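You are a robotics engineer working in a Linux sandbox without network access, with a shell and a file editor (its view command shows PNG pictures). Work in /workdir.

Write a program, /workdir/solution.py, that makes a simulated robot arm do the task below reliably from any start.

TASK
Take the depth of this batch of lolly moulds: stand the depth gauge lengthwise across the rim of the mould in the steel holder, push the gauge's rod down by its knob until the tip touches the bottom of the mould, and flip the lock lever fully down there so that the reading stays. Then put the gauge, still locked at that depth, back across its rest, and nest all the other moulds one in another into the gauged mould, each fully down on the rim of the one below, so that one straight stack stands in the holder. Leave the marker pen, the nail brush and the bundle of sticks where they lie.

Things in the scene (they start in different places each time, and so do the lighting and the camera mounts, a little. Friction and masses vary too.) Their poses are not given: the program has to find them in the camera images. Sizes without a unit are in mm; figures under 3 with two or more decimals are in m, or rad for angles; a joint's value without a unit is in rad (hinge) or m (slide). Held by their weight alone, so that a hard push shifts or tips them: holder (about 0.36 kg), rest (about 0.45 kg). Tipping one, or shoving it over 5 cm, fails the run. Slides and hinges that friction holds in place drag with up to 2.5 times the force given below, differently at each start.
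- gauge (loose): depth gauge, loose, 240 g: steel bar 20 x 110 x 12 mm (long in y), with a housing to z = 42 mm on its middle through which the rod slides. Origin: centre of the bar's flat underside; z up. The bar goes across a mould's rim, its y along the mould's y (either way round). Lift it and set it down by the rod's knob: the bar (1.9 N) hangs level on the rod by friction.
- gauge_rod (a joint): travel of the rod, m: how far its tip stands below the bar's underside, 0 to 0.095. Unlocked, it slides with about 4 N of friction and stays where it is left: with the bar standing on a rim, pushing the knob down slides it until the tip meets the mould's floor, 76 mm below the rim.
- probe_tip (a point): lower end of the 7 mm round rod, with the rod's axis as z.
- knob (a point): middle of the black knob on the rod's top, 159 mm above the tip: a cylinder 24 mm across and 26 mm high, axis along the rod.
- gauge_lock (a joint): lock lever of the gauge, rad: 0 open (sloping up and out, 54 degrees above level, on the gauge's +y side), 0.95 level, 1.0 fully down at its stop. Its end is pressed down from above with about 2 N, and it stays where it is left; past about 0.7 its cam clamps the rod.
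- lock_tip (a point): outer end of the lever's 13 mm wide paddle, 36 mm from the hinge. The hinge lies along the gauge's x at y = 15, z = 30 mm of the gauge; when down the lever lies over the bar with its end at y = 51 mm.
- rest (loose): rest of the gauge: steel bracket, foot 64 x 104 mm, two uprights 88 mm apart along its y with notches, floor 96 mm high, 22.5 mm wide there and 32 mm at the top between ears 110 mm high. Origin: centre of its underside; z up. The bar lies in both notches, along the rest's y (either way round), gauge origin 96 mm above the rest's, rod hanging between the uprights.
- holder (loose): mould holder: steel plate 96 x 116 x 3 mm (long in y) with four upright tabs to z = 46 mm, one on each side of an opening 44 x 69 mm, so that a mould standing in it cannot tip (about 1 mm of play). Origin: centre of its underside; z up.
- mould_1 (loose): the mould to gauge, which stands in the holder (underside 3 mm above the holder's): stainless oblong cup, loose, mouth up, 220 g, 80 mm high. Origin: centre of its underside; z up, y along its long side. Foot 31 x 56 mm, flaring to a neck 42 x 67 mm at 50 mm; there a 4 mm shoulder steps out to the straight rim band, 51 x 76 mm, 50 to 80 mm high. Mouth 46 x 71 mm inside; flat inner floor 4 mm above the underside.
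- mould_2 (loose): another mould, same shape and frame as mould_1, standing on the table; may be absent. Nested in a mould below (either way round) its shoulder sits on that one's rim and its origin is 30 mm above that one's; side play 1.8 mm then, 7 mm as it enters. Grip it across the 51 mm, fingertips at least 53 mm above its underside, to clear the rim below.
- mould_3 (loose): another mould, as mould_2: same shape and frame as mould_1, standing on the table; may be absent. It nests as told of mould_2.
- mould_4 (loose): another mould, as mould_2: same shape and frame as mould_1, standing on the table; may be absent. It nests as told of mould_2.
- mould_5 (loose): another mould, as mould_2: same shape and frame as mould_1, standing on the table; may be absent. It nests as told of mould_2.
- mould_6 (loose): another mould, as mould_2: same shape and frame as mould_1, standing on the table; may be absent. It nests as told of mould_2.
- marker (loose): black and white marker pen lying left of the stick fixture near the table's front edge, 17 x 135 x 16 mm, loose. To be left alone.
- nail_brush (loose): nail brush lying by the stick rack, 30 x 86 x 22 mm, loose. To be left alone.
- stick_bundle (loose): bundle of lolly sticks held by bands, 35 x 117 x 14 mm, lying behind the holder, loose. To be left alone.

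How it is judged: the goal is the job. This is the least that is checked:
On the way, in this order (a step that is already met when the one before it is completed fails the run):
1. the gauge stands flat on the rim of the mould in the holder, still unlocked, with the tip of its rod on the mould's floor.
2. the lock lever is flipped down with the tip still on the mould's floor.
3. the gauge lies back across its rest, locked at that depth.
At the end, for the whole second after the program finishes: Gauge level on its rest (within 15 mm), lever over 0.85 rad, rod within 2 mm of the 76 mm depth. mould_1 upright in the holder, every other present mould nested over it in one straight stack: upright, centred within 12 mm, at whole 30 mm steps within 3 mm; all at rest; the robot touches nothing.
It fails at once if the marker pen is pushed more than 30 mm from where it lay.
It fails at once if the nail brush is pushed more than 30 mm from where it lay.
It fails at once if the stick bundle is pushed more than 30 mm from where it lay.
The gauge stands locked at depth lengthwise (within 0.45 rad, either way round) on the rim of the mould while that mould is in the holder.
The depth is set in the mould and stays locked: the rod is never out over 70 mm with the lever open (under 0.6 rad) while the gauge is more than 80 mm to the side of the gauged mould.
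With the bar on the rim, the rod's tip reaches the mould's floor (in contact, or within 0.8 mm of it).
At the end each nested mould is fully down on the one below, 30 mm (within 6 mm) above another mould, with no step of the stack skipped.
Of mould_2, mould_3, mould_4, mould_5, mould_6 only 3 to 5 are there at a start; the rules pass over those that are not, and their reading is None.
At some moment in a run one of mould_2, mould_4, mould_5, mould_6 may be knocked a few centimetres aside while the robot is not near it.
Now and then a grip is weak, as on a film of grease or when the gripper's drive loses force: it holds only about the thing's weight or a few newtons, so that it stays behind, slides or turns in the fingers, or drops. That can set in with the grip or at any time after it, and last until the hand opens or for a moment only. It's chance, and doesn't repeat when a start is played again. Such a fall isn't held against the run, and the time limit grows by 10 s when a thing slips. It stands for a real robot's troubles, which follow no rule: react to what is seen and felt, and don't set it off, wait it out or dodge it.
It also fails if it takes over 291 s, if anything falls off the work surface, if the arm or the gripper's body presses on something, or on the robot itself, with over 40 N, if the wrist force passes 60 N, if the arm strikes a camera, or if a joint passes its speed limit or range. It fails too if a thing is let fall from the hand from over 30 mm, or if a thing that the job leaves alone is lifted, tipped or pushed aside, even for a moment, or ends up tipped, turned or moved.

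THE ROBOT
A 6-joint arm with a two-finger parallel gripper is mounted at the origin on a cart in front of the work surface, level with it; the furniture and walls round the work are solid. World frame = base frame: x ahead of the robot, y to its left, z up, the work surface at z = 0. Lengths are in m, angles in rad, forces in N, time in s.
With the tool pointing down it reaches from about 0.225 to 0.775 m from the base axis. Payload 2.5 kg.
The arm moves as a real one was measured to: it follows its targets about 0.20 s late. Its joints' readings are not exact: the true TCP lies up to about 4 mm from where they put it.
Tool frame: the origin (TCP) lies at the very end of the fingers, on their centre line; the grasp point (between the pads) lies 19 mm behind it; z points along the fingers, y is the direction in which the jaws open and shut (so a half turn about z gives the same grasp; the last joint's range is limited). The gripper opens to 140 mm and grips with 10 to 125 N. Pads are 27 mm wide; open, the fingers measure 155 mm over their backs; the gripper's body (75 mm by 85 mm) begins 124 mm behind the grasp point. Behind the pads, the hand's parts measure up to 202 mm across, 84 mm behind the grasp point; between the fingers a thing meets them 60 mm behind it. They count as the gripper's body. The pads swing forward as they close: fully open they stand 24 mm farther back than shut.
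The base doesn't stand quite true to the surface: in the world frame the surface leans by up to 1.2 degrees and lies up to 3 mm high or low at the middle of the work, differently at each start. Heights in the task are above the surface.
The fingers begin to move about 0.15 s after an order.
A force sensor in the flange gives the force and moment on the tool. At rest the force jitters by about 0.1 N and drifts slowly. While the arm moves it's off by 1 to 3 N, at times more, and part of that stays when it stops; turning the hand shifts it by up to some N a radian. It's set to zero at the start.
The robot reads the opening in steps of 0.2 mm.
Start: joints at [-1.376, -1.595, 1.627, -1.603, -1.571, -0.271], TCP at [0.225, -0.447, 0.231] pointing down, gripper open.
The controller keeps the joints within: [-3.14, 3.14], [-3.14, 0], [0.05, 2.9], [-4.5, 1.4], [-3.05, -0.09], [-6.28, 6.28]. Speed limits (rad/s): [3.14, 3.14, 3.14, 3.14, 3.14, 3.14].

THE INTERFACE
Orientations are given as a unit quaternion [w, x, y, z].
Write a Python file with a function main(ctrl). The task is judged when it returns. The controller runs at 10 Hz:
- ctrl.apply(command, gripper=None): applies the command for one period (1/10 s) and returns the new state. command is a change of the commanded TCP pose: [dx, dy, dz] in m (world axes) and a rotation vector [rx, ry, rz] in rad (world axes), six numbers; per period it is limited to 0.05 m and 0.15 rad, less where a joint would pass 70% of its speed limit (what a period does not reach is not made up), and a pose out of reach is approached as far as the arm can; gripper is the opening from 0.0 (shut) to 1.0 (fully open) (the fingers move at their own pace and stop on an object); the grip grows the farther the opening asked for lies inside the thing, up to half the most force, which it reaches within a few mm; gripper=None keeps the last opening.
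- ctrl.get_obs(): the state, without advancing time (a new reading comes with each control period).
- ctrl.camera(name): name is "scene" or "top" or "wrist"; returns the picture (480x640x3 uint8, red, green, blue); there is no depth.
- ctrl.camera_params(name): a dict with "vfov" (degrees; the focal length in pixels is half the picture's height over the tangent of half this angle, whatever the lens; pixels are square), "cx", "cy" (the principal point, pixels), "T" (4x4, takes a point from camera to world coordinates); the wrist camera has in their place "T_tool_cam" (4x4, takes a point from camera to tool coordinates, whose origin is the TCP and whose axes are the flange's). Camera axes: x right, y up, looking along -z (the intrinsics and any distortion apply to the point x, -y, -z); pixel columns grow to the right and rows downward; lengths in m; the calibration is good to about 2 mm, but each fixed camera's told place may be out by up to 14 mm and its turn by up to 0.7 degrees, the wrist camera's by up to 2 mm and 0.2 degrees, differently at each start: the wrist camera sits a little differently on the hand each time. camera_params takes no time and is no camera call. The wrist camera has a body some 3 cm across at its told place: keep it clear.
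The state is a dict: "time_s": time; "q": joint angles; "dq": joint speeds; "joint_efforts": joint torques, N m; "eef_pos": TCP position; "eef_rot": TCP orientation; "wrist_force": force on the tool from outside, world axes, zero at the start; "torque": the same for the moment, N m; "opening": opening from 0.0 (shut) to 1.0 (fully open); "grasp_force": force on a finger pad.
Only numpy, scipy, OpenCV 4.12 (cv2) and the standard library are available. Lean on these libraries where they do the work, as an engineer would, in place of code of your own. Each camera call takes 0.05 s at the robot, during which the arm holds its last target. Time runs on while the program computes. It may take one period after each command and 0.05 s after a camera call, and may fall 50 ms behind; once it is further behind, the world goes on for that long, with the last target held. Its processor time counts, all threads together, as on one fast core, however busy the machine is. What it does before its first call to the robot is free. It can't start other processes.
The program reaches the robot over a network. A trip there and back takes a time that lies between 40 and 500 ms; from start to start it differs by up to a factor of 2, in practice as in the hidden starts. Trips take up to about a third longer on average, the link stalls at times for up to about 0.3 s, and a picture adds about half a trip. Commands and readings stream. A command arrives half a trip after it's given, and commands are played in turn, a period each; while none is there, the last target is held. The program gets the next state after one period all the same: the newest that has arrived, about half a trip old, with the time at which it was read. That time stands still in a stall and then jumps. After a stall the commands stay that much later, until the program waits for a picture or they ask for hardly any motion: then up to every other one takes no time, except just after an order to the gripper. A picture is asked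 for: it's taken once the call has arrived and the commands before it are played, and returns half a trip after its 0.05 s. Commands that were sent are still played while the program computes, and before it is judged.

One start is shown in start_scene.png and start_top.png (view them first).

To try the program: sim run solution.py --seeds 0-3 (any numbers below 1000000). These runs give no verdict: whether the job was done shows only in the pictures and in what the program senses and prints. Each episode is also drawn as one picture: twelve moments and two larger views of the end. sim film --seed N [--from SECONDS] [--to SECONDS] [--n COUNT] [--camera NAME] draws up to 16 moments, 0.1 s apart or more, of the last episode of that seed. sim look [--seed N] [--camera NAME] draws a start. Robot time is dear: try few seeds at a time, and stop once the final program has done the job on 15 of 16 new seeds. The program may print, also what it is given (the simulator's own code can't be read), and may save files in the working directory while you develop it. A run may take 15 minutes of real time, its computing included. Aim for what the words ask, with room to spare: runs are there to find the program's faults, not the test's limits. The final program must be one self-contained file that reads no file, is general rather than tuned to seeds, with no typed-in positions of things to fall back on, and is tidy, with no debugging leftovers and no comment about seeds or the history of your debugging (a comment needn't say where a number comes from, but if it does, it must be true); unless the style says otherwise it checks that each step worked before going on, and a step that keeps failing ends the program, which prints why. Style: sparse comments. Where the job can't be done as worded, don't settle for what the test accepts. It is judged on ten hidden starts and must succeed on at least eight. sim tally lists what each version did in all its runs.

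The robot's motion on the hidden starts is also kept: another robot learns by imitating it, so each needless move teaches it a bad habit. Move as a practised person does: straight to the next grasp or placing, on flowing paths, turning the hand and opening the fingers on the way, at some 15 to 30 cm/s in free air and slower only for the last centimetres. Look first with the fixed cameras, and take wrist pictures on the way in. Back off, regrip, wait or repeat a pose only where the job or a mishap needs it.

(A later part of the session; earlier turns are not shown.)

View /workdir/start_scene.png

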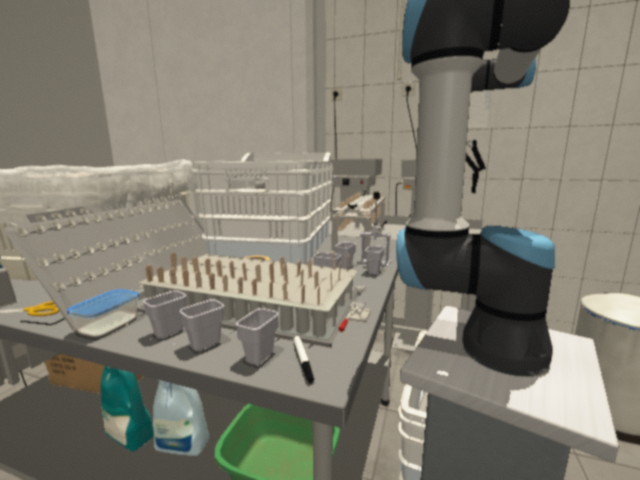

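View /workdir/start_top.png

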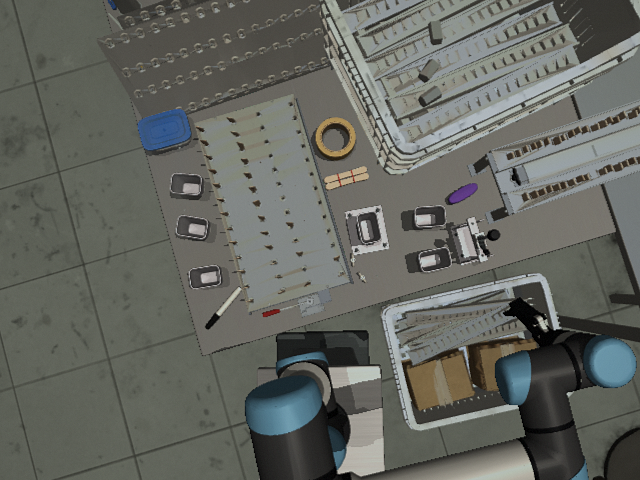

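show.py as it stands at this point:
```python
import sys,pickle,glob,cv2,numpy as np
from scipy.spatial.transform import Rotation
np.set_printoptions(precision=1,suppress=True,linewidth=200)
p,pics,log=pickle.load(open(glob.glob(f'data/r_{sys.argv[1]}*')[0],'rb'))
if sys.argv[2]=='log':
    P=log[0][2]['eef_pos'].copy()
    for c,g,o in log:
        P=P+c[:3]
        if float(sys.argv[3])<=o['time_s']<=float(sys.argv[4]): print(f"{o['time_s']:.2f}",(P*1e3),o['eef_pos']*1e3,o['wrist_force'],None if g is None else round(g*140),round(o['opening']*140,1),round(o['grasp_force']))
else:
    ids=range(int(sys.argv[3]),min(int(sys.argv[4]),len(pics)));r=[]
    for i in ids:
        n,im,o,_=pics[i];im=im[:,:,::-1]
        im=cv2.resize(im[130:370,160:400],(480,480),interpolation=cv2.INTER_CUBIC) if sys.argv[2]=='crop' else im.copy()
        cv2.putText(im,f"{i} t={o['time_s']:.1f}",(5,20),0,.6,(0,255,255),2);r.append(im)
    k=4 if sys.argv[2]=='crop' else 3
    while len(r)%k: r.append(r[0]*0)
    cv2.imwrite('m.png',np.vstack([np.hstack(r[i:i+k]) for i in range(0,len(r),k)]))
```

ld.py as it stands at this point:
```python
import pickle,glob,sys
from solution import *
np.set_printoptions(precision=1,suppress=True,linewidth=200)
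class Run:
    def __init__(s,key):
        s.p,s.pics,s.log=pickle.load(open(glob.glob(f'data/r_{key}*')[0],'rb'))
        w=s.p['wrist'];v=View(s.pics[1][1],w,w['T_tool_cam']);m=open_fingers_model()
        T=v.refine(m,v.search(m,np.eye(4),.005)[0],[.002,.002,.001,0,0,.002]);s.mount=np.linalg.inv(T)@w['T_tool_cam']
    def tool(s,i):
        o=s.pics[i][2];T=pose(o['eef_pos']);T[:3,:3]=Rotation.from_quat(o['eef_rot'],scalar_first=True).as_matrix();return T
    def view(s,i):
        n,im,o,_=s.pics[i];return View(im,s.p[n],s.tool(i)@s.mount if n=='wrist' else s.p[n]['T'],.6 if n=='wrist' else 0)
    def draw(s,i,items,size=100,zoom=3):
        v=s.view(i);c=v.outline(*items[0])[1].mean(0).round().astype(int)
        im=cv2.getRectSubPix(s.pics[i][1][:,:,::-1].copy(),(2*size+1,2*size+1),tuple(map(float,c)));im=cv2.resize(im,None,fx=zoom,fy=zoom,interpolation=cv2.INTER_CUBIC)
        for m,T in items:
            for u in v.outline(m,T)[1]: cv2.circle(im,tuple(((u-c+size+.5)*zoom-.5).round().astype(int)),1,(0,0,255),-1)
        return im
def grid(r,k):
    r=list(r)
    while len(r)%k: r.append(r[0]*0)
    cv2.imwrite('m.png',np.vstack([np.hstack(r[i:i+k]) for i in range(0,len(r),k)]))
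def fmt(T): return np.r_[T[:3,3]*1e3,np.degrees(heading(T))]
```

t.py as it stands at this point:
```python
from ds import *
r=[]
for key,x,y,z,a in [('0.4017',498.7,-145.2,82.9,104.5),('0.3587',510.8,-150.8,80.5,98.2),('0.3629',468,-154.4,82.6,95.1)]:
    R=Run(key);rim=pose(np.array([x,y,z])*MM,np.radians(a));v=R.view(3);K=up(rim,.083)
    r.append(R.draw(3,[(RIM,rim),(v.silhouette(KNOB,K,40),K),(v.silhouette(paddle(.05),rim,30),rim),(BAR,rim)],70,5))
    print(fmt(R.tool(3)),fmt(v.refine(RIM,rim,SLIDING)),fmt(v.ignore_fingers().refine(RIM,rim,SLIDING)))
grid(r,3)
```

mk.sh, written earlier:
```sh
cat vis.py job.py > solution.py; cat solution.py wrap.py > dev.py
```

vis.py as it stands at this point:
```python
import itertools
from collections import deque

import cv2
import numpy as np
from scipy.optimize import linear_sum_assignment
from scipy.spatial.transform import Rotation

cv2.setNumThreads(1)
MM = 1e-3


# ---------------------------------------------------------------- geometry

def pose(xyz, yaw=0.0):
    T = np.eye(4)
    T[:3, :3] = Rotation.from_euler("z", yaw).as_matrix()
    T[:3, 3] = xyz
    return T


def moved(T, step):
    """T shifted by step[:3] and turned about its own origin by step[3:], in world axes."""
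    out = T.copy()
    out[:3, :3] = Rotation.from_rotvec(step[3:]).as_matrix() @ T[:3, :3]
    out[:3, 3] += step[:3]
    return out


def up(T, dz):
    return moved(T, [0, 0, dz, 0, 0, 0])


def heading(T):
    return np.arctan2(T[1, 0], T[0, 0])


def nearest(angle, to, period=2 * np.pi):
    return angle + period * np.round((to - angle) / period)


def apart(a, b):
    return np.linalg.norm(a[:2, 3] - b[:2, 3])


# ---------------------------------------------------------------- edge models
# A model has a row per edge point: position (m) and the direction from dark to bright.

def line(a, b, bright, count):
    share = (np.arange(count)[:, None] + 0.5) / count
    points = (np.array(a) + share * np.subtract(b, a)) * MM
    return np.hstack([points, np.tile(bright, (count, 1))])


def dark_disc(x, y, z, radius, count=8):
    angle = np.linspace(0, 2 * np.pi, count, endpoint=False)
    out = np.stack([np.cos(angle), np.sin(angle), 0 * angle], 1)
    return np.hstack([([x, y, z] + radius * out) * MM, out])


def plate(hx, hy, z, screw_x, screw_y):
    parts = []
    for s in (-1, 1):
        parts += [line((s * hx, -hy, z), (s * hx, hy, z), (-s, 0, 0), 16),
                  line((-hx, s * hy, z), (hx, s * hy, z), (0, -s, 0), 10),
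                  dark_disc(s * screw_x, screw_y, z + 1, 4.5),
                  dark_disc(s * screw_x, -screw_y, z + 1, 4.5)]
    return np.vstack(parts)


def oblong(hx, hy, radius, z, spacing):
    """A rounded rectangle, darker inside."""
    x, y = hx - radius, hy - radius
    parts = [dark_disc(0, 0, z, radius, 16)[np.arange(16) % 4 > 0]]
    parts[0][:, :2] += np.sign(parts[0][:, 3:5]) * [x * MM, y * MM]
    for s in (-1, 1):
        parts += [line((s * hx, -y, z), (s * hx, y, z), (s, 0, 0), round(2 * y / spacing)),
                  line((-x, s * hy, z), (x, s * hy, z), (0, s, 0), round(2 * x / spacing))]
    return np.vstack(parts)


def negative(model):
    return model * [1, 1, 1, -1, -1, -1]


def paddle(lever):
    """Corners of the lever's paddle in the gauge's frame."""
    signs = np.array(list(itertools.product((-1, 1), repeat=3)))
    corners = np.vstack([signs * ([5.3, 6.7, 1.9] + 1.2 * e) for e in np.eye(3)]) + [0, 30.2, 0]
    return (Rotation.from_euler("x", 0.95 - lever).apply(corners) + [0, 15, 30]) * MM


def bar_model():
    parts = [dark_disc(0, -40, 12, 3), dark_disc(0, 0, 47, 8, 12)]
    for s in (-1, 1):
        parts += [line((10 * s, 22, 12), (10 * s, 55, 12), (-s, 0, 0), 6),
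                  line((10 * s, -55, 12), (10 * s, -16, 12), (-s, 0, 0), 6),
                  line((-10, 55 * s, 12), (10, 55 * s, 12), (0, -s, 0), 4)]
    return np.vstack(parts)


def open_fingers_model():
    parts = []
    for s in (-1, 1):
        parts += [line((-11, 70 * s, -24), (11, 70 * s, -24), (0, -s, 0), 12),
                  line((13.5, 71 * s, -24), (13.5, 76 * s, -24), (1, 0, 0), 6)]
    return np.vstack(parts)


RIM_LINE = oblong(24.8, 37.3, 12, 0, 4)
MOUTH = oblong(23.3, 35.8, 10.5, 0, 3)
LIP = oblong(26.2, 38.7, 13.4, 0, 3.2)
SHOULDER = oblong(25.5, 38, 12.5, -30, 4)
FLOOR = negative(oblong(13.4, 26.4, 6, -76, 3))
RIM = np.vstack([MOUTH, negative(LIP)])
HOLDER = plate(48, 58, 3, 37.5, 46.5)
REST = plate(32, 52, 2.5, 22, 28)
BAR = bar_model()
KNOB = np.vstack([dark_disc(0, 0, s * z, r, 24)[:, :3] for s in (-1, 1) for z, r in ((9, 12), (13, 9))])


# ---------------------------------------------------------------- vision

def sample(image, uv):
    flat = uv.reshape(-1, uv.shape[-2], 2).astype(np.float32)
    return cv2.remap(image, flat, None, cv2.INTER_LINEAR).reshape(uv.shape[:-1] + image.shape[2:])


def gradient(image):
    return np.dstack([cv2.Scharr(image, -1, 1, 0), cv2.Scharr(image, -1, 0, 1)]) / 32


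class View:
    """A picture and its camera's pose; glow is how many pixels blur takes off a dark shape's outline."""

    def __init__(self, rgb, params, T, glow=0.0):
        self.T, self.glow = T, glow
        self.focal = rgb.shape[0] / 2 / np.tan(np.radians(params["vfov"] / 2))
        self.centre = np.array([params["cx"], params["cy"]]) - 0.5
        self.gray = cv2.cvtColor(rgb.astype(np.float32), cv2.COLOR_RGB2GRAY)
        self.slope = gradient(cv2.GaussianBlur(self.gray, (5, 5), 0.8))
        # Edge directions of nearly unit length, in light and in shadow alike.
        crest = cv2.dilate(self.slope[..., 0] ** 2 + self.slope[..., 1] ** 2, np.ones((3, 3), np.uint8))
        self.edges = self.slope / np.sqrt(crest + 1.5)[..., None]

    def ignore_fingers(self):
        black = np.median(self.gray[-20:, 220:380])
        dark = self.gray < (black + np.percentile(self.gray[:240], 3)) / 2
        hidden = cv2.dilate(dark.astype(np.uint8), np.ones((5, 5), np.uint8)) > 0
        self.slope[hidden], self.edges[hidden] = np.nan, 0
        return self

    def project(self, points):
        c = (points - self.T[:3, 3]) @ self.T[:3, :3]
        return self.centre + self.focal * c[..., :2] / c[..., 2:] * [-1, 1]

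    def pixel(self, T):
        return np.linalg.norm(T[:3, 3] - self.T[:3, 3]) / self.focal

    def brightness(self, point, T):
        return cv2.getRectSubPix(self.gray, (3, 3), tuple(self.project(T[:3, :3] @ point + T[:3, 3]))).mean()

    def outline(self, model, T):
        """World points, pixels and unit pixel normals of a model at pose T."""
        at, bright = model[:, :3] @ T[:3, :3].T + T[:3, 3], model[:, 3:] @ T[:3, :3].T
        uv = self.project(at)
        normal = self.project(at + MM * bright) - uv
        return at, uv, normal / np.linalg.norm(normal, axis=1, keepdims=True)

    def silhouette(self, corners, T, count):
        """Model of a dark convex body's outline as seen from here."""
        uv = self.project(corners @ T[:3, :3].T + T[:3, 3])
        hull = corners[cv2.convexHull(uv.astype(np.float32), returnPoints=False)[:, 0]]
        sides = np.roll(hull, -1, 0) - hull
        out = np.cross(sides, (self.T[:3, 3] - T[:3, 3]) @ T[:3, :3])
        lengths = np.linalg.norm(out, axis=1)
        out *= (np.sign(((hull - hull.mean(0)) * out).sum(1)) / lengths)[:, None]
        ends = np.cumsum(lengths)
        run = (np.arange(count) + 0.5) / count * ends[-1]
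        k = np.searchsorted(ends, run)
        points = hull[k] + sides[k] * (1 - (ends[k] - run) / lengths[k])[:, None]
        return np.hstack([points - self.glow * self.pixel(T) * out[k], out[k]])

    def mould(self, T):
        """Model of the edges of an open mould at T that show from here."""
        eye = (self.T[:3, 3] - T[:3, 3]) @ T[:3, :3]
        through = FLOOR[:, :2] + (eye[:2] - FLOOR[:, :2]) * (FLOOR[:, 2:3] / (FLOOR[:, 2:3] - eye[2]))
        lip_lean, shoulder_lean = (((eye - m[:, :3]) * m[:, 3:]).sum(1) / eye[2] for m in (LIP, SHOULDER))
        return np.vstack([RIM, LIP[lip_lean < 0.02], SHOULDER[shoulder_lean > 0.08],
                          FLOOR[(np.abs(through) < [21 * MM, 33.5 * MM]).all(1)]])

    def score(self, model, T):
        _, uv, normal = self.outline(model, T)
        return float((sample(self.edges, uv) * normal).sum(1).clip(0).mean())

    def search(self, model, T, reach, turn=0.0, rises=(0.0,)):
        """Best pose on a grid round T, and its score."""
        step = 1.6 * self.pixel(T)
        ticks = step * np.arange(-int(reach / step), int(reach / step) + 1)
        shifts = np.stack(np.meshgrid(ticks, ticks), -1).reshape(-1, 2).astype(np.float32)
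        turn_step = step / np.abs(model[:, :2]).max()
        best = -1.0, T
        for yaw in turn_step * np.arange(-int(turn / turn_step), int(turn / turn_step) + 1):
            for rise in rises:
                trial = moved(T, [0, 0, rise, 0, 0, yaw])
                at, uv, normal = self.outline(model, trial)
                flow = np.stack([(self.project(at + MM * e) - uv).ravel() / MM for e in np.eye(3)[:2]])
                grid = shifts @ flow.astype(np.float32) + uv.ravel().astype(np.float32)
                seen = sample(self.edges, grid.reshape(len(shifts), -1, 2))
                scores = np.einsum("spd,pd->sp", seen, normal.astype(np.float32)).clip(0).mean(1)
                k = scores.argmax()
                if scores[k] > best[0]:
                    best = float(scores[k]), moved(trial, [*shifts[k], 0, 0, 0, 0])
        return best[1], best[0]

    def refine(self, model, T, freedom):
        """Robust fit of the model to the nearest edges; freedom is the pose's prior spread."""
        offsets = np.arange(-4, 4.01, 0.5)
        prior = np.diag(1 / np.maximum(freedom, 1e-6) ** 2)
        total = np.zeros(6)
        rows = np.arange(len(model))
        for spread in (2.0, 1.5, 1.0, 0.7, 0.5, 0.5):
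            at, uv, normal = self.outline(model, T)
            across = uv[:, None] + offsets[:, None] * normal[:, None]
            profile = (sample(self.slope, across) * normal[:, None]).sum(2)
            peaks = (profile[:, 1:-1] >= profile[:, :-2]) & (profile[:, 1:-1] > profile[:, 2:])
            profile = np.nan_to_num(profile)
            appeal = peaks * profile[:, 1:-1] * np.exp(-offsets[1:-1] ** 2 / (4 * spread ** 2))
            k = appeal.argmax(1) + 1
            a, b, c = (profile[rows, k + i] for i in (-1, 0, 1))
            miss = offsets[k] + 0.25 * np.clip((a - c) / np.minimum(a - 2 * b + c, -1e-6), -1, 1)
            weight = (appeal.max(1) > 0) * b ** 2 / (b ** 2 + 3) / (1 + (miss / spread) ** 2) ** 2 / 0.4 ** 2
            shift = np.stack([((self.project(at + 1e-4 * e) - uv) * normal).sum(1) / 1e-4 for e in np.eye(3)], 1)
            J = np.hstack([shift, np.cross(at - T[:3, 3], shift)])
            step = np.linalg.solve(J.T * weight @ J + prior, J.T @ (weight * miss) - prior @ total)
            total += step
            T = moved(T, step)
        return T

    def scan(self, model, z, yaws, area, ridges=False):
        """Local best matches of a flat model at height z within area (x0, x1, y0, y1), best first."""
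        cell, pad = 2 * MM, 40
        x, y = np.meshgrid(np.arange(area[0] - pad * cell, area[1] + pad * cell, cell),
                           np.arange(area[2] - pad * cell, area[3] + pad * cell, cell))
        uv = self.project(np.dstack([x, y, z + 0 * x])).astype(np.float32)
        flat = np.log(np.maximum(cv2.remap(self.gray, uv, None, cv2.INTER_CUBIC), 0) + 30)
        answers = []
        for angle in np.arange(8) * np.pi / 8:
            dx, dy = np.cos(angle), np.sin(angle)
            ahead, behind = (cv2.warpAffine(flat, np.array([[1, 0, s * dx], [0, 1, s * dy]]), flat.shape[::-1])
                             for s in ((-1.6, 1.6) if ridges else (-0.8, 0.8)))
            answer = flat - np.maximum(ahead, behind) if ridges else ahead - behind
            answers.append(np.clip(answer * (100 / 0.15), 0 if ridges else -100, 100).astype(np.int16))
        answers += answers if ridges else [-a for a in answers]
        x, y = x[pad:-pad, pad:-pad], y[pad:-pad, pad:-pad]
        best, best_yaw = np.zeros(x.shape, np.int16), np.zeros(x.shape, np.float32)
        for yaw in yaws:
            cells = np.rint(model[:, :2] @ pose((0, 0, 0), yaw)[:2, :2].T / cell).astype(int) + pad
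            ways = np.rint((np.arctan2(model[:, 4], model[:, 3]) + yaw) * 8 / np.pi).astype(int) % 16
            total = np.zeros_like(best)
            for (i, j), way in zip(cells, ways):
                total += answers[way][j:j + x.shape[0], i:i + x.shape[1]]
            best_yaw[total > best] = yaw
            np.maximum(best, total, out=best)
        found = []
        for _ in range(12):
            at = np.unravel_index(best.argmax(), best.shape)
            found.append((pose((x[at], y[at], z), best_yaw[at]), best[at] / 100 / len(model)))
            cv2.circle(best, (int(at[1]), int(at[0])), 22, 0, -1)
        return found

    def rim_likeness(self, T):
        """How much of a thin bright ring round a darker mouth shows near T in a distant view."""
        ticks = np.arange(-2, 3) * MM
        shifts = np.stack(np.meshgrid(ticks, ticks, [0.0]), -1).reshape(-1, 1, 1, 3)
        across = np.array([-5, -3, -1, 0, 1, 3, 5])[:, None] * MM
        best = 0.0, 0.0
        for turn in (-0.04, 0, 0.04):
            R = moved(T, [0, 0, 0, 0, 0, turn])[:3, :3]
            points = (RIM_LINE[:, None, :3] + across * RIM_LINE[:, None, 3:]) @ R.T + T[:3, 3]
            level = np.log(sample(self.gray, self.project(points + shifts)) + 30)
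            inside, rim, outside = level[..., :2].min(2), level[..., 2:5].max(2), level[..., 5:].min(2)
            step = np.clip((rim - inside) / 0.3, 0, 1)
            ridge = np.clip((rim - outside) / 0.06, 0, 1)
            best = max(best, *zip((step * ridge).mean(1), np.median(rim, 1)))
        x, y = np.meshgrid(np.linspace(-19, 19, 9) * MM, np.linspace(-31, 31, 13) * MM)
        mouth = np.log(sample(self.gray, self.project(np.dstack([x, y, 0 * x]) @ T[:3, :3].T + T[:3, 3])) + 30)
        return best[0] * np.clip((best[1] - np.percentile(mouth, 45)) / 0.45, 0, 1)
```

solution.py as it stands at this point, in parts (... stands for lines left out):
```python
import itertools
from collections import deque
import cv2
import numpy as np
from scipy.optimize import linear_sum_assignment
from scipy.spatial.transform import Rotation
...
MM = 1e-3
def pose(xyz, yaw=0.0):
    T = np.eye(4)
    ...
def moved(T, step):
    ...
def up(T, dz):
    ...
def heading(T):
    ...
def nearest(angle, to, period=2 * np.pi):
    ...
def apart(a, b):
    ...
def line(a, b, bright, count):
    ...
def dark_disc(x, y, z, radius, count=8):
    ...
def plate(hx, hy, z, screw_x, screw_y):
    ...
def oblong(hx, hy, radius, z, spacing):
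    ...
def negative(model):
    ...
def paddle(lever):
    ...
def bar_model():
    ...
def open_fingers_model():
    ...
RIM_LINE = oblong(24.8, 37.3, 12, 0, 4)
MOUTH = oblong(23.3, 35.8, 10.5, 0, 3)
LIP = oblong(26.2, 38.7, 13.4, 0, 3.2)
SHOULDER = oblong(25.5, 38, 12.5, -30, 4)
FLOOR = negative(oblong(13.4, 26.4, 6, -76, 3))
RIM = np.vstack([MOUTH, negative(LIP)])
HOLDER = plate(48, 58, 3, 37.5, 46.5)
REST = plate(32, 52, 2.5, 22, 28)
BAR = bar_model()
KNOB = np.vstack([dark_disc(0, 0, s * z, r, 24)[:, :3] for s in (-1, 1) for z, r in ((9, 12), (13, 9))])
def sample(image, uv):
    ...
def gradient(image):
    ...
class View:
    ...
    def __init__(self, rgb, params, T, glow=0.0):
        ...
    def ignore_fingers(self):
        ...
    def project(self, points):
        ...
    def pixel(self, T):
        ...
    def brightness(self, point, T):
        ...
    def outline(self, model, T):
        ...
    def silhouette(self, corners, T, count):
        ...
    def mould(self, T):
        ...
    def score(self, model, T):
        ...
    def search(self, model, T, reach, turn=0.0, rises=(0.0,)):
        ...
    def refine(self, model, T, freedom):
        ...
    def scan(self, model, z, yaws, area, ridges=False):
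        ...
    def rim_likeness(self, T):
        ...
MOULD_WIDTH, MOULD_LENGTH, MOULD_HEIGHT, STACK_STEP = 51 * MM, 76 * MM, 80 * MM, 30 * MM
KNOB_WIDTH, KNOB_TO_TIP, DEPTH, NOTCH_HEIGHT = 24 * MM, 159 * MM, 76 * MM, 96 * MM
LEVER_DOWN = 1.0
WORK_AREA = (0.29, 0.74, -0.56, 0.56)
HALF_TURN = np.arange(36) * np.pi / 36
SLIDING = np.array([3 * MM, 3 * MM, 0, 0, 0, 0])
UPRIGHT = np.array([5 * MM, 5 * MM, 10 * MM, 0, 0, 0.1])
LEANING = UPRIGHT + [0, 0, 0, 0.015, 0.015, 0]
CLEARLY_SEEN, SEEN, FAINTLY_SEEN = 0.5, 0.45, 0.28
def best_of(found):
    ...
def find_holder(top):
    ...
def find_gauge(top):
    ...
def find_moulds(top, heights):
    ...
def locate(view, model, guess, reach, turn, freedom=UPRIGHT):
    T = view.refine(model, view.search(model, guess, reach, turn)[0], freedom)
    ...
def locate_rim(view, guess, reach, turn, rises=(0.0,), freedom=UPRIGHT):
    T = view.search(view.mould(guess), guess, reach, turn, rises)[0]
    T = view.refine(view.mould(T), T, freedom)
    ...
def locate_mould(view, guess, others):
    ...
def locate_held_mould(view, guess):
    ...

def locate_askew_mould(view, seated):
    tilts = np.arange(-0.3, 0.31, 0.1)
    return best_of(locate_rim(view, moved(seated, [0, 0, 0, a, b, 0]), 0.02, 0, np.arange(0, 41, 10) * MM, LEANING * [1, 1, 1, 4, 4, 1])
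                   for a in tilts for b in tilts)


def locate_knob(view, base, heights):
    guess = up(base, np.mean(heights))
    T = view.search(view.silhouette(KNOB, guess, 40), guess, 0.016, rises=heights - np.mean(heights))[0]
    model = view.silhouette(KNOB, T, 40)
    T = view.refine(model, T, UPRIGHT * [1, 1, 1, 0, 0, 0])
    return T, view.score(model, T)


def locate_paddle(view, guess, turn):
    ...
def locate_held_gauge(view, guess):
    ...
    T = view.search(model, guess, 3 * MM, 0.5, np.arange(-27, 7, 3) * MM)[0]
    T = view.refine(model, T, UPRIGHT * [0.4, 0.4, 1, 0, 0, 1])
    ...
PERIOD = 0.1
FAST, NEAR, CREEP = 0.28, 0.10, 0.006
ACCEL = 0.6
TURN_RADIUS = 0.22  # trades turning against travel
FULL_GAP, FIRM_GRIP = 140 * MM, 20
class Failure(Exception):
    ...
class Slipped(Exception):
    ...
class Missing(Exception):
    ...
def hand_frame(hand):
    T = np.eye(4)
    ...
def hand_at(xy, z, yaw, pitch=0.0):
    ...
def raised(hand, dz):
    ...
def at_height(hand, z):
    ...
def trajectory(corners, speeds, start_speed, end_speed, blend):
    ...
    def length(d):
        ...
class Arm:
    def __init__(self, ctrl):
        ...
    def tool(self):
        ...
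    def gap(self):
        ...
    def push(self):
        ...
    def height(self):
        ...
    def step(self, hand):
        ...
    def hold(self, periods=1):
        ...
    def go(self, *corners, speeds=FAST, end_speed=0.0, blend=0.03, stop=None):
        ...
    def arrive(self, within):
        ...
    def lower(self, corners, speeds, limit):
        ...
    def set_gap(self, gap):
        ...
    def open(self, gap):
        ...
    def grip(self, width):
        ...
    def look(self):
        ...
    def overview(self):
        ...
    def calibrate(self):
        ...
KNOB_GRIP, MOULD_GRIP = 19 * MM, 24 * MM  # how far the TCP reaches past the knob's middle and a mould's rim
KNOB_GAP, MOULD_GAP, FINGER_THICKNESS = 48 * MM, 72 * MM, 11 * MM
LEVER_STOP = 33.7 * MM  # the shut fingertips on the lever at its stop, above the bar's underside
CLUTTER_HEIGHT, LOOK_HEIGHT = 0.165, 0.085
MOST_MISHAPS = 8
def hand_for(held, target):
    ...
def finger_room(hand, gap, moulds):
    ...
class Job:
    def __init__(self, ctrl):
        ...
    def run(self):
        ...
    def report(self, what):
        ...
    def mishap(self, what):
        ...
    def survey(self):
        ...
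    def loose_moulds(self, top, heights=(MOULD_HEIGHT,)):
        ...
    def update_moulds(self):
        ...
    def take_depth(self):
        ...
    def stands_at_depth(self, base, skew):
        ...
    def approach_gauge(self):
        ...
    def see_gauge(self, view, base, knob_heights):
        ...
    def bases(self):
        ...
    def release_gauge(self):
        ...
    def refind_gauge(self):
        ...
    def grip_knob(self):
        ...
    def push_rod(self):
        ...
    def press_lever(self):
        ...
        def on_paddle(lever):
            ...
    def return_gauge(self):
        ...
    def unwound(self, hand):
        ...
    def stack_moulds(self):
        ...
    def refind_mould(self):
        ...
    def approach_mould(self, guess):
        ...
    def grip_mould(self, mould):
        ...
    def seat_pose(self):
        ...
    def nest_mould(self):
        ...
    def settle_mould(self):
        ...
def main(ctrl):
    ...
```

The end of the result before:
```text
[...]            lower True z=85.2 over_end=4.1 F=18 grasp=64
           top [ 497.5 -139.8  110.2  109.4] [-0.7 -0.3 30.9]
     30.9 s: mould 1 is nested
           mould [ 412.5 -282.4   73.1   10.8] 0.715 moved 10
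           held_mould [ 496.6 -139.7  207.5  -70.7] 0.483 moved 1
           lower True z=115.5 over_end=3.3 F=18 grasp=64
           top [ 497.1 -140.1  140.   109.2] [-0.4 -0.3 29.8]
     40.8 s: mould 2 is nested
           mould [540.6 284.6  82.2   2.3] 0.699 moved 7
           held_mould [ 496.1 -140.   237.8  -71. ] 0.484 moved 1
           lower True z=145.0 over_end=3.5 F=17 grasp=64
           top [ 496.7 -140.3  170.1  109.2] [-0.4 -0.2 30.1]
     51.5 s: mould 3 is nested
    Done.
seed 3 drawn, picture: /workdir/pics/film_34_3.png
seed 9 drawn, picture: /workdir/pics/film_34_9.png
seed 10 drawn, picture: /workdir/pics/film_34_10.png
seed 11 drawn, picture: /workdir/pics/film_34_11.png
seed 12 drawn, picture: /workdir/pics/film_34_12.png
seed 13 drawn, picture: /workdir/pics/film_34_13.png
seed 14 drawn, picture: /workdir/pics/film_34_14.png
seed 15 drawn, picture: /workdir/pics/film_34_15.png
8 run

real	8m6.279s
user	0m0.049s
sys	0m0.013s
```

```bash
cd /workdir; python3 show.py 0.3809 log 24.5 28; cat > t.py <<'E'
from ld import *
R=Run('0.3388');r=[]
for i,(n,im,o,k) in enumerate(R.pics):
    if 50<o['time_s']<66 or i==0:
        print(i,n,o['time_s']);r.append(im[:,:,::-1].copy())
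        if n=='top':
            v=R.view(i);print([(fmt(T).tolist(),round(float(s),2)) for T,s in find_moulds(v,[.08])]);r[-1]=cv2.resize(r[-1][140:320,120:360],(640,480),interpolation=cv2.INTER_CUBIC)
grid(r,3)
E
python3 t.py
```

View /workdir/m.png

```text
24.58 [ 439.2 -230.7  176.6] [ 423.4 -259.   175.2] [-1.1 -1.9 -2.8] 38 48.6 62
24.69 [ 445.6 -219.4  176.6] [ 429.8 -247.6  176. ] [-2.4 -2.7 -2.2] 38 48.6 62
24.79 [ 452.  -208.1  176.6] [ 436.  -236.6  176.3] [-3.  -1.9 -2.6] 38 48.6 62
24.89 [ 458.4 -196.8  176.6] [ 442.4 -225.3  176.3] [-2.1 -2.5 -2.8] 38 48.6 62
24.99 [ 464.8 -185.5  176.6] [ 448.8 -214.1  176.4] [-3.  -2.9 -2.4] 38 48.6 62
25.09 [ 470.7 -175.2  176.6] [ 455.1 -202.8  176.4] [-3.9 -2.7 -1.9] 38 48.6 62
25.18 [ 475.2 -167.2  176.6] [ 460.9 -192.6  176.4] [-4.2 -2.7 -1.9] 38 48.6 62
25.28 [ 478.3 -161.6  176.5] [ 466.8 -182.1  176.4] [-4.5 -2.6 -2.2] 38 48.6 62
25.39 [ 480.2 -158.4  168.6] [ 472.2 -172.5  176.4] [-4.7 -2.6 -1.8] 38 48.6 62
25.49 [ 480.2 -158.3  159.6] [ 476.  -165.8  175.2] [-5.  -2.1 -1.4] 38 48.6 62
25.59 [ 480.2 -158.3  156.6] [ 478.4 -161.6  170.4] [-5.1 -2.4 -1.7] 38 48.6 62
25.69 [ 480.2 -158.3  156.6] [ 479.4 -159.5  164. ] [-4.8 -2.8 -2.1] 38 48.6 62
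25.79 [ 480.2 -158.3  156.6] [ 479.8 -158.6  159.6] [-5.3 -3.3 -3.2] 38 48.6 62
26.03 [ 480.1 -158.2  153.7] [ 480.  -158.2  156.7] [-5.1 -2.5 -2.2] 38 47.8 69
26.07 [ 479.9 -158.1  147.1] [ 480.1 -158.3  156.6] [-5.5 -2.6 -2.1] 38 47.8 69
26.23 [ 479.8 -158.1  144.4] [ 480.  -158.2  153.5] [-5.3 -2.2 -1.9] 38 47.8 69
26.33 [ 479.8 -158.1  138.3] [ 479.8 -158.1  149.8] [-4.7 -2.5 -2.1] 38 47.8 69
26.43 [ 479.8 -158.1  127.1] [ 479.8 -158.   147.1] [-5.  -2.3 -2. ] 38 47.8 69
26.53 [ 479.8 -158.1  115.2] [ 479.8 -158.   143.2] [-5.1 -2.9 -1.2] 38 47.8 69
26.63 [ 479.8 -158.1  105.8] [ 479.9 -158.1  136.4] [-5.2 -2.1 -1.6] 38 47.8 69
26.73 [ 479.8 -158.1  102.3] [ 479.9 -158.1  126.8] [-5.5 -2.4 -2.9] 38 47.8 69
26.83 [ 479.8 -158.1   98.4] [ 479.8 -158.   116.6] [-5.2 -2.4 -2.7] 38 47.8 69
26.93 [ 479.8 -158.1   93.9] [ 479.7 -157.9  108.8] [-5.3 -2.3 -2.2] 38 47.8 69
27.03 [ 479.8 -158.1   92.9] [ 479.7 -158.   103.4] [-5.3 -2.5 -2. ] 38 47.8 69
27.13 [ 479.8 -158.1   92.3] [ 479.7 -158.    98.8] [-5.2 -2.5 -2.4] 38 47.8 69
27.23 [ 479.8 -158.1   91.7] [ 479.7 -158.    95.4] [-5.2 -2.2 -2.3] 38 47.8 69
27.33 [ 479.8 -158.1   91.1] [ 480.2 -158.3   94.8] [-15.    2.7  32.2] 38 47.8 73
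27.43 [ 479.8 -158.1   94.9] [ 480.4 -158.4   94.7] [-19.5   5.7  46.4] 38 48.0 74
27.53 [ 479.8 -158.1   97.8] [ 480.5 -158.4   94.7] [-22.1   7.2  54.1] 38 48.0 74
27.62 [ 479.8 -158.1  106.1] [ 480.3 -158.3   94.9] [-15.7   3.3  30.4] 38 47.8 72
27.73 [ 479.8 -158.1  115.9] [ 479.8 -158.    95.5] [-5.3 -2.1 -3.1] 38 47.8 70
27.83 [ 479.8 -158.1  125.6] [ 479.6 -157.9   99.3] [-5.5 -2.9 -3.1] 38 47.8 70
27.93 [ 479.8 -158.1  135.4] [ 479.7 -158.   106.4] [-5.6 -2.7 -3. ] 38 47.8 70
0 top 0.1083
[([408.0000000000001, -277.9999999999997, 80.0, 4.99999985454646], 0.89), ([526.0000000000002, -277.9999999999997, 80.0, 9.99999970909292], 0.85), ([384.0000000000001, 282.0000000000008, 80.0, 9.99999970909292], 0.83), ([618.0000000000003, 322.00000000000085, 80.0, 169.99999334703236], 0.8), ([516.0000000000002, 300.0000000000008, 80.0, 4.99999985454646], 0.79), ([506.0000000000002, -125.99999999999956, 80.0, 104.99999950679661], 0.48)]
18 wrist 52.9167
19 top 53.0583
[([618.0000000000003, 322.00000000000085, 80.0, 169.99999334703236], 0.8)]
20 wrist 56.2583
21 top 60.35
[([618.0000000000003, 322.00000000000085, 80.0, 169.99999334703236], 0.81), ([518.0000000000002, -135.99999999999957, 80.0, 104.99999950679661], 0.54)]
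22 wrist 65.325
```

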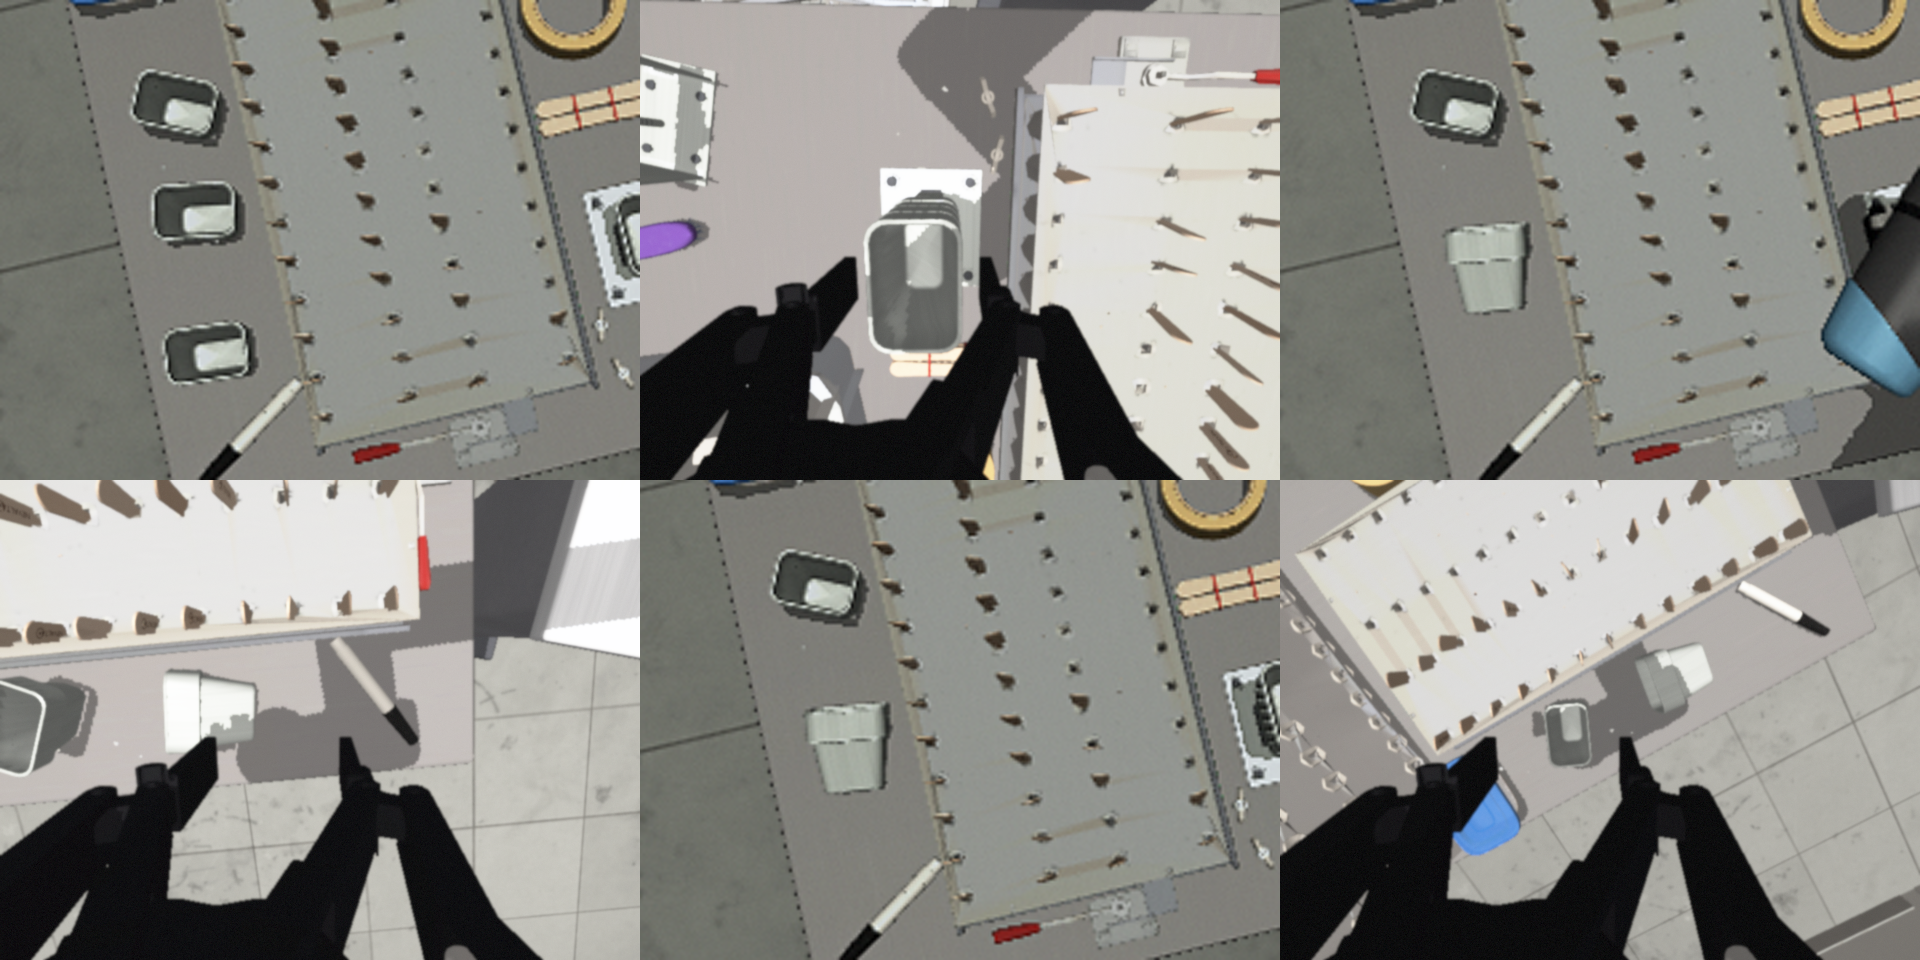

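```bash
cd /workdir; sim film --seed 12 --from 41 --to 53 --n 16 --camera scene
```

```text
picture: /workdir/pics/part_0_12.png
```

View /workdir/pics/part_0_12.png

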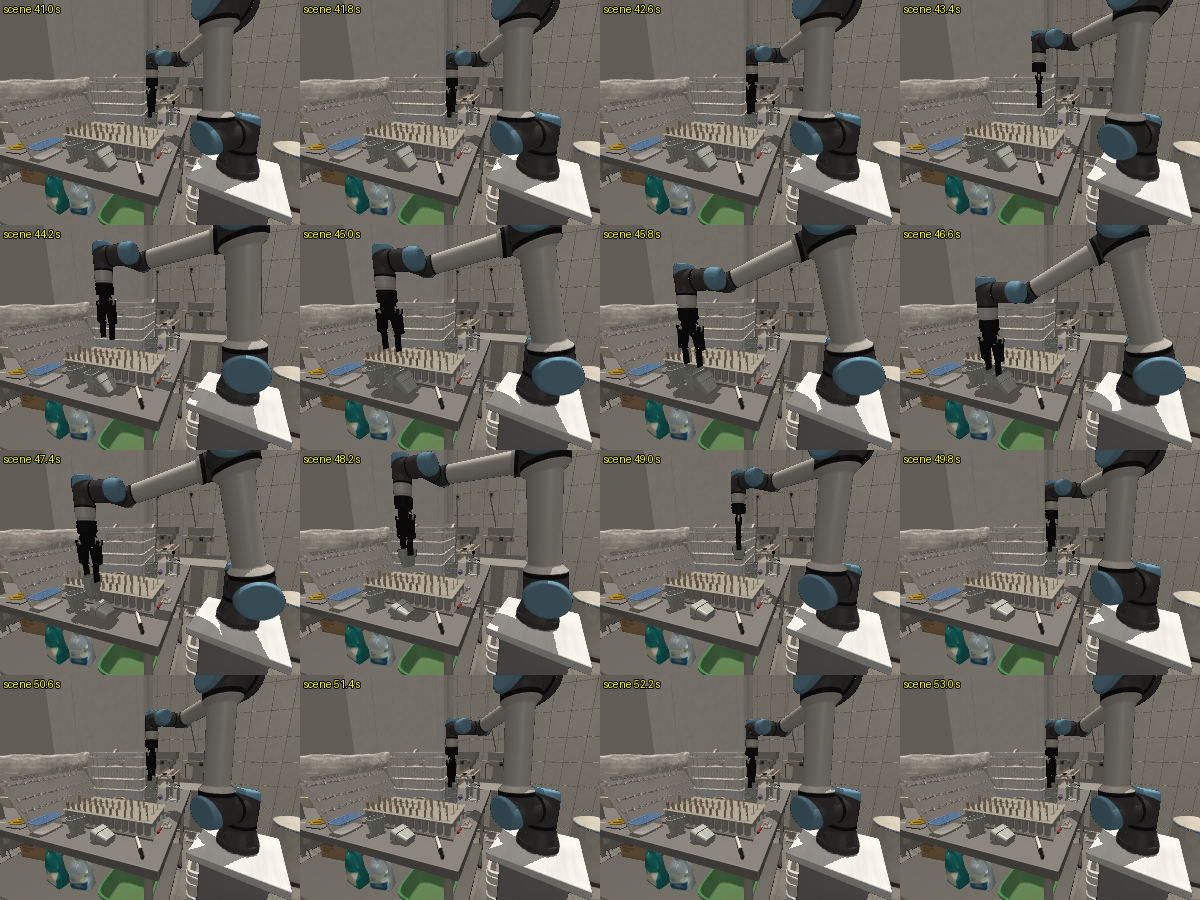

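```bash
cd /workdir; cat > t.py <<'E'
from ld import *
R=Run('0.3388');r=[]
for i,(n,im,o,k) in enumerate(R.pics):
    if n=='top' and o['time_s']<55: r.append(cv2.resize(im[140:320,120:300,::-1],(450,450),interpolation=cv2.INTER_CUBIC));print(i,o['time_s'])
r.append(cv2.resize(R.pics[16][1][30:480,100:550,::-1],(450,450)));print(R.pics[16][2]['time_s'])
grid(r,3)
# knock statistics
for fn in sorted(glob.glob('data/r_*')):
    R=Run(fn[7:-4]);tops=[i for i,p in enumerate(R.pics) if p[0]=='top']
    if len(tops)<4: continue
    a=[T for T,s in find_moulds(R.view(0),[.08])]
    for i in tops[1:]:
        for T,s in find_moulds(R.view(i),[.08]):
            k=min(a,key=lambda A:apart(A,T))
            if .02<apart(k,T)<.08 and abs(T[1,3]+.15)>.06: print(fn,round(R.pics[i][2]['time_s']),fmt(k),fmt(T)-fmt(k));a.append(T)
E
python3 t.py
```

View /workdir/m.png

```text
0 0.1083
7 22.3
11 32.0667
15 41.8917
19 53.0583
45.075
data/r_0.3433_-0.0175.pkl 32 [482. 298.  80.   5.] [ 40.  10.   0. 170.]
data/r_0.3552_-0.0411.pkl 41 [628. 322.  80.  10.] [-18.  54.   0.   0.]
data/r_0.3607_-0.0645.pkl 41 [502. 314.  80. 175.] [  36.  -24.    0. -175.]
data/r_0.3809_-0.0151.pkl 46 [634. 310.  80.  10.] [-42.  36.   0.   0.]
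data/r_0.3917_-0.0453.pkl 21 [504. 294.  80.   5.] [32. -6.  0.  0.]
```

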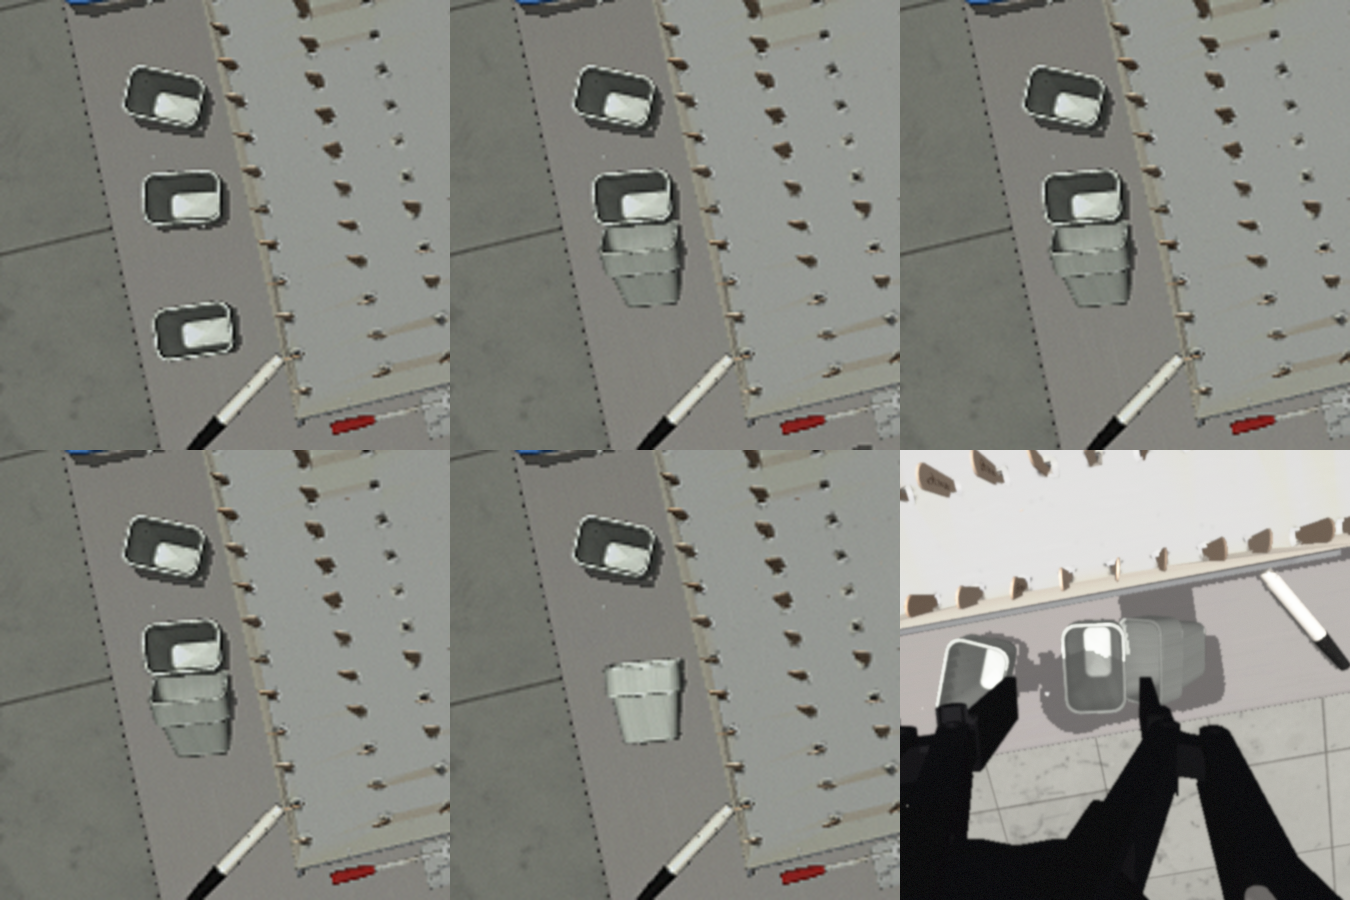

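```bash
cd /workdir; python3 - <<'E'
s=open('vis.py').read()
s=s.replace('''def bar_model():''','''def lying(long_side_up):
    """A mould's pose when it lies on its foot's edge and its shoulder, mouth towards +x, round the origin."""
    T = pose((0, 0, 0), np.pi / 2 * long_side_up)
    T = moved(T, [0, 0, 0, 0, np.pi / 2 - np.arctan2(10, 50), 0])
    corners = np.vstack([BAND, TAPER]) @ T[:3, :3].T
    return moved(T, [-corners[:, 0].max() + 0.04, 0, -corners[:, 2].min(), 0, 0, 0])


def bar_model():''')
s=s.replace("HOLDER = plate","""BAND = np.vstack([LIP, SHOULDER])[:, :3]
TAPER = np.vstack([oblong(21, 33.5, 9, -30, 30), oblong(15.5, 28, 7, -80, 30)])[:, :3]
HOLDER = plate""")
s=s.replace('''    def score(self''','''    def lying_mould(self, ground, attitude):
        """Model of the outline of a mould lying at ground @ attitude, be it lighter or darker than the table."""
        band, taper = (self.silhouette(part @ attitude[:3, :3].T + attitude[:3, 3], ground, 48) for part in (BAND, TAPER))
        cover = cv2.convexHull(self.outline(band, ground)[1].astype(np.float32))
        shown = [cv2.pointPolygonTest(cover, tuple(uv), False) < 0 for uv in self.outline(taper, ground)[1]]
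        model = np.vstack([band, taper[shown]])
        return np.vstack([model, negative(model)])

    def news(self, before):
        """Where, at about table height, most edges show that the earlier view lacked; best first."""
        now, then = (np.linalg.norm(view.slope, axis=2) for view in (self, before))
        fresh = np.clip(now - cv2.dilate(then, np.ones((3, 3), np.uint8)) - 2, 0, 4)
        x, y = np.meshgrid(np.arange(*WORK_AREA[:2], 4 * MM), np.arange(*WORK_AREA[2:], 4 * MM))
        amount = cv2.GaussianBlur(sample(fresh, self.project(np.dstack([x, y, 0.04 + 0 * x]))), (0, 0), 8)
        peaks = np.nonzero((amount == cv2.dilate(amount, np.ones((15, 15), np.uint8))) & (amount > 0.1))
        return [(pose((x[at], y[at], 0)), amount[at]) for at in sorted(zip(*peaks), key=lambda at: -amount[at])]

    def score(self''')
open('vis.py','w').write(s)
j=open('job.py').read()
j=j.replace('''def locate_knob''','''def locate_lying_mould(view, ground):
    """The frame on the surface under a lying mould, the mould's pose in that frame, and the score."""
    found = []
    for attitude in (lying(False), lying(True)):
        for height in (0, 0.05, 0.1):
            T = up(ground, height)
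            T = view.search(view.lying_mould(T, attitude)[::3], T, 0.045, np.pi)[0]
            T = view.search(view.lying_mould(T, attitude), T, 8 * MM, 0.1, np.arange(-24, 25, 8) * MM)[0]
            T = view.refine(view.lying_mould(T, attitude), T, UPRIGHT)
            found.append((T, attitude, 2 * view.score(view.lying_mould(T, attitude), T)))
    return best_of(found)


def locate_knob''')
open('job.py','w').write(j)
E
sh mk.sh
cat > t.py <<'E'
from ld import *
import time
R=Run('0.3388');r=[]
print([(fmt(T)[:2].tolist(),round(float(a),2)) for T,a in R.view(21).news(R.view(0))])
for i in (20,22):
    v=R.view(i).ignore_fingers();t=time.process_time();T,A,s=locate_lying_mould(v,pose((.45,.29,0)));print(fmt(T),s,time.process_time()-t,A[:3,3]*1e3)
    r.append(R.draw(i,[(v.lying_mould(T,A),T)],80,4));T2=v.refine(v.lying_mould(T,A),T,UPRIGHT+[0,0,0,.1,.1,0]);print(fmt(T2),T2[:3,2]*57)
grid(r,2)
for fn in glob.glob('data/drop/*'):
    R.p,R.pics,R.log=pickle.load(open(fn,'rb'));tops=[i for i,p in enumerate(R.pics) if p[0]=='top']
    print(fn,[(fmt(T)[:2].round().tolist(),round(float(a),2)) for T,a in R.view(tops[-1]).news(R.view(0))])
E
python3 t.py
```

View /workdir/m.png

```text
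[([458.0000000000001, 276.0000000000007], 1.11), ([514.0000000000002, -135.9999999999997], 0.53), ([482.00000000000017, -403.9999999999999], 0.16)]
[470.9 285.   -2.5   7. ] 0.654297317565857 12.531869535999999 [34.9  0.  30.9]
[471.5 285.    0.3   7.1] [-1.9 -1.6 56.9]
[471.5 284.   -2.3   7.3] 0.74979981215391 2.6226159330000005 [34.9  0.  30.9]
[471.7 283.1  -3.5   7.1] [-1.5  3.3 56.9]
data/drop/r_0.3809_-0.0151.pkl [([482.0, -236.0], 1.71), ([478.0, 248.0], 1.14), ([566.0, 72.0], 1.06), ([618.0, -104.0], 0.95), ([290.0, -496.0], 0.13)]
data/drop/r_0.3672_-0.0203.pkl [([474.0, -260.0], 1.84), ([550.0, 92.0], 1.41), ([478.0, 156.0], 1.32), ([290.0, 268.0], 1.2)]
data/drop/r_0.3838_-0.0474.pkl [([462.0, -248.0], 1.87), ([494.0, 56.0], 1.27), ([570.0, 272.0], 1.0), ([430.0, 288.0], 0.85), ([474.0, -400.0], 0.16)]
data/drop/r_0.3983_-0.0190.pkl [([462.0, -292.0], 1.58), ([578.0, 192.0], 1.5), ([426.0, 320.0], 1.13), ([374.0, 348.0], 1.08)]
```

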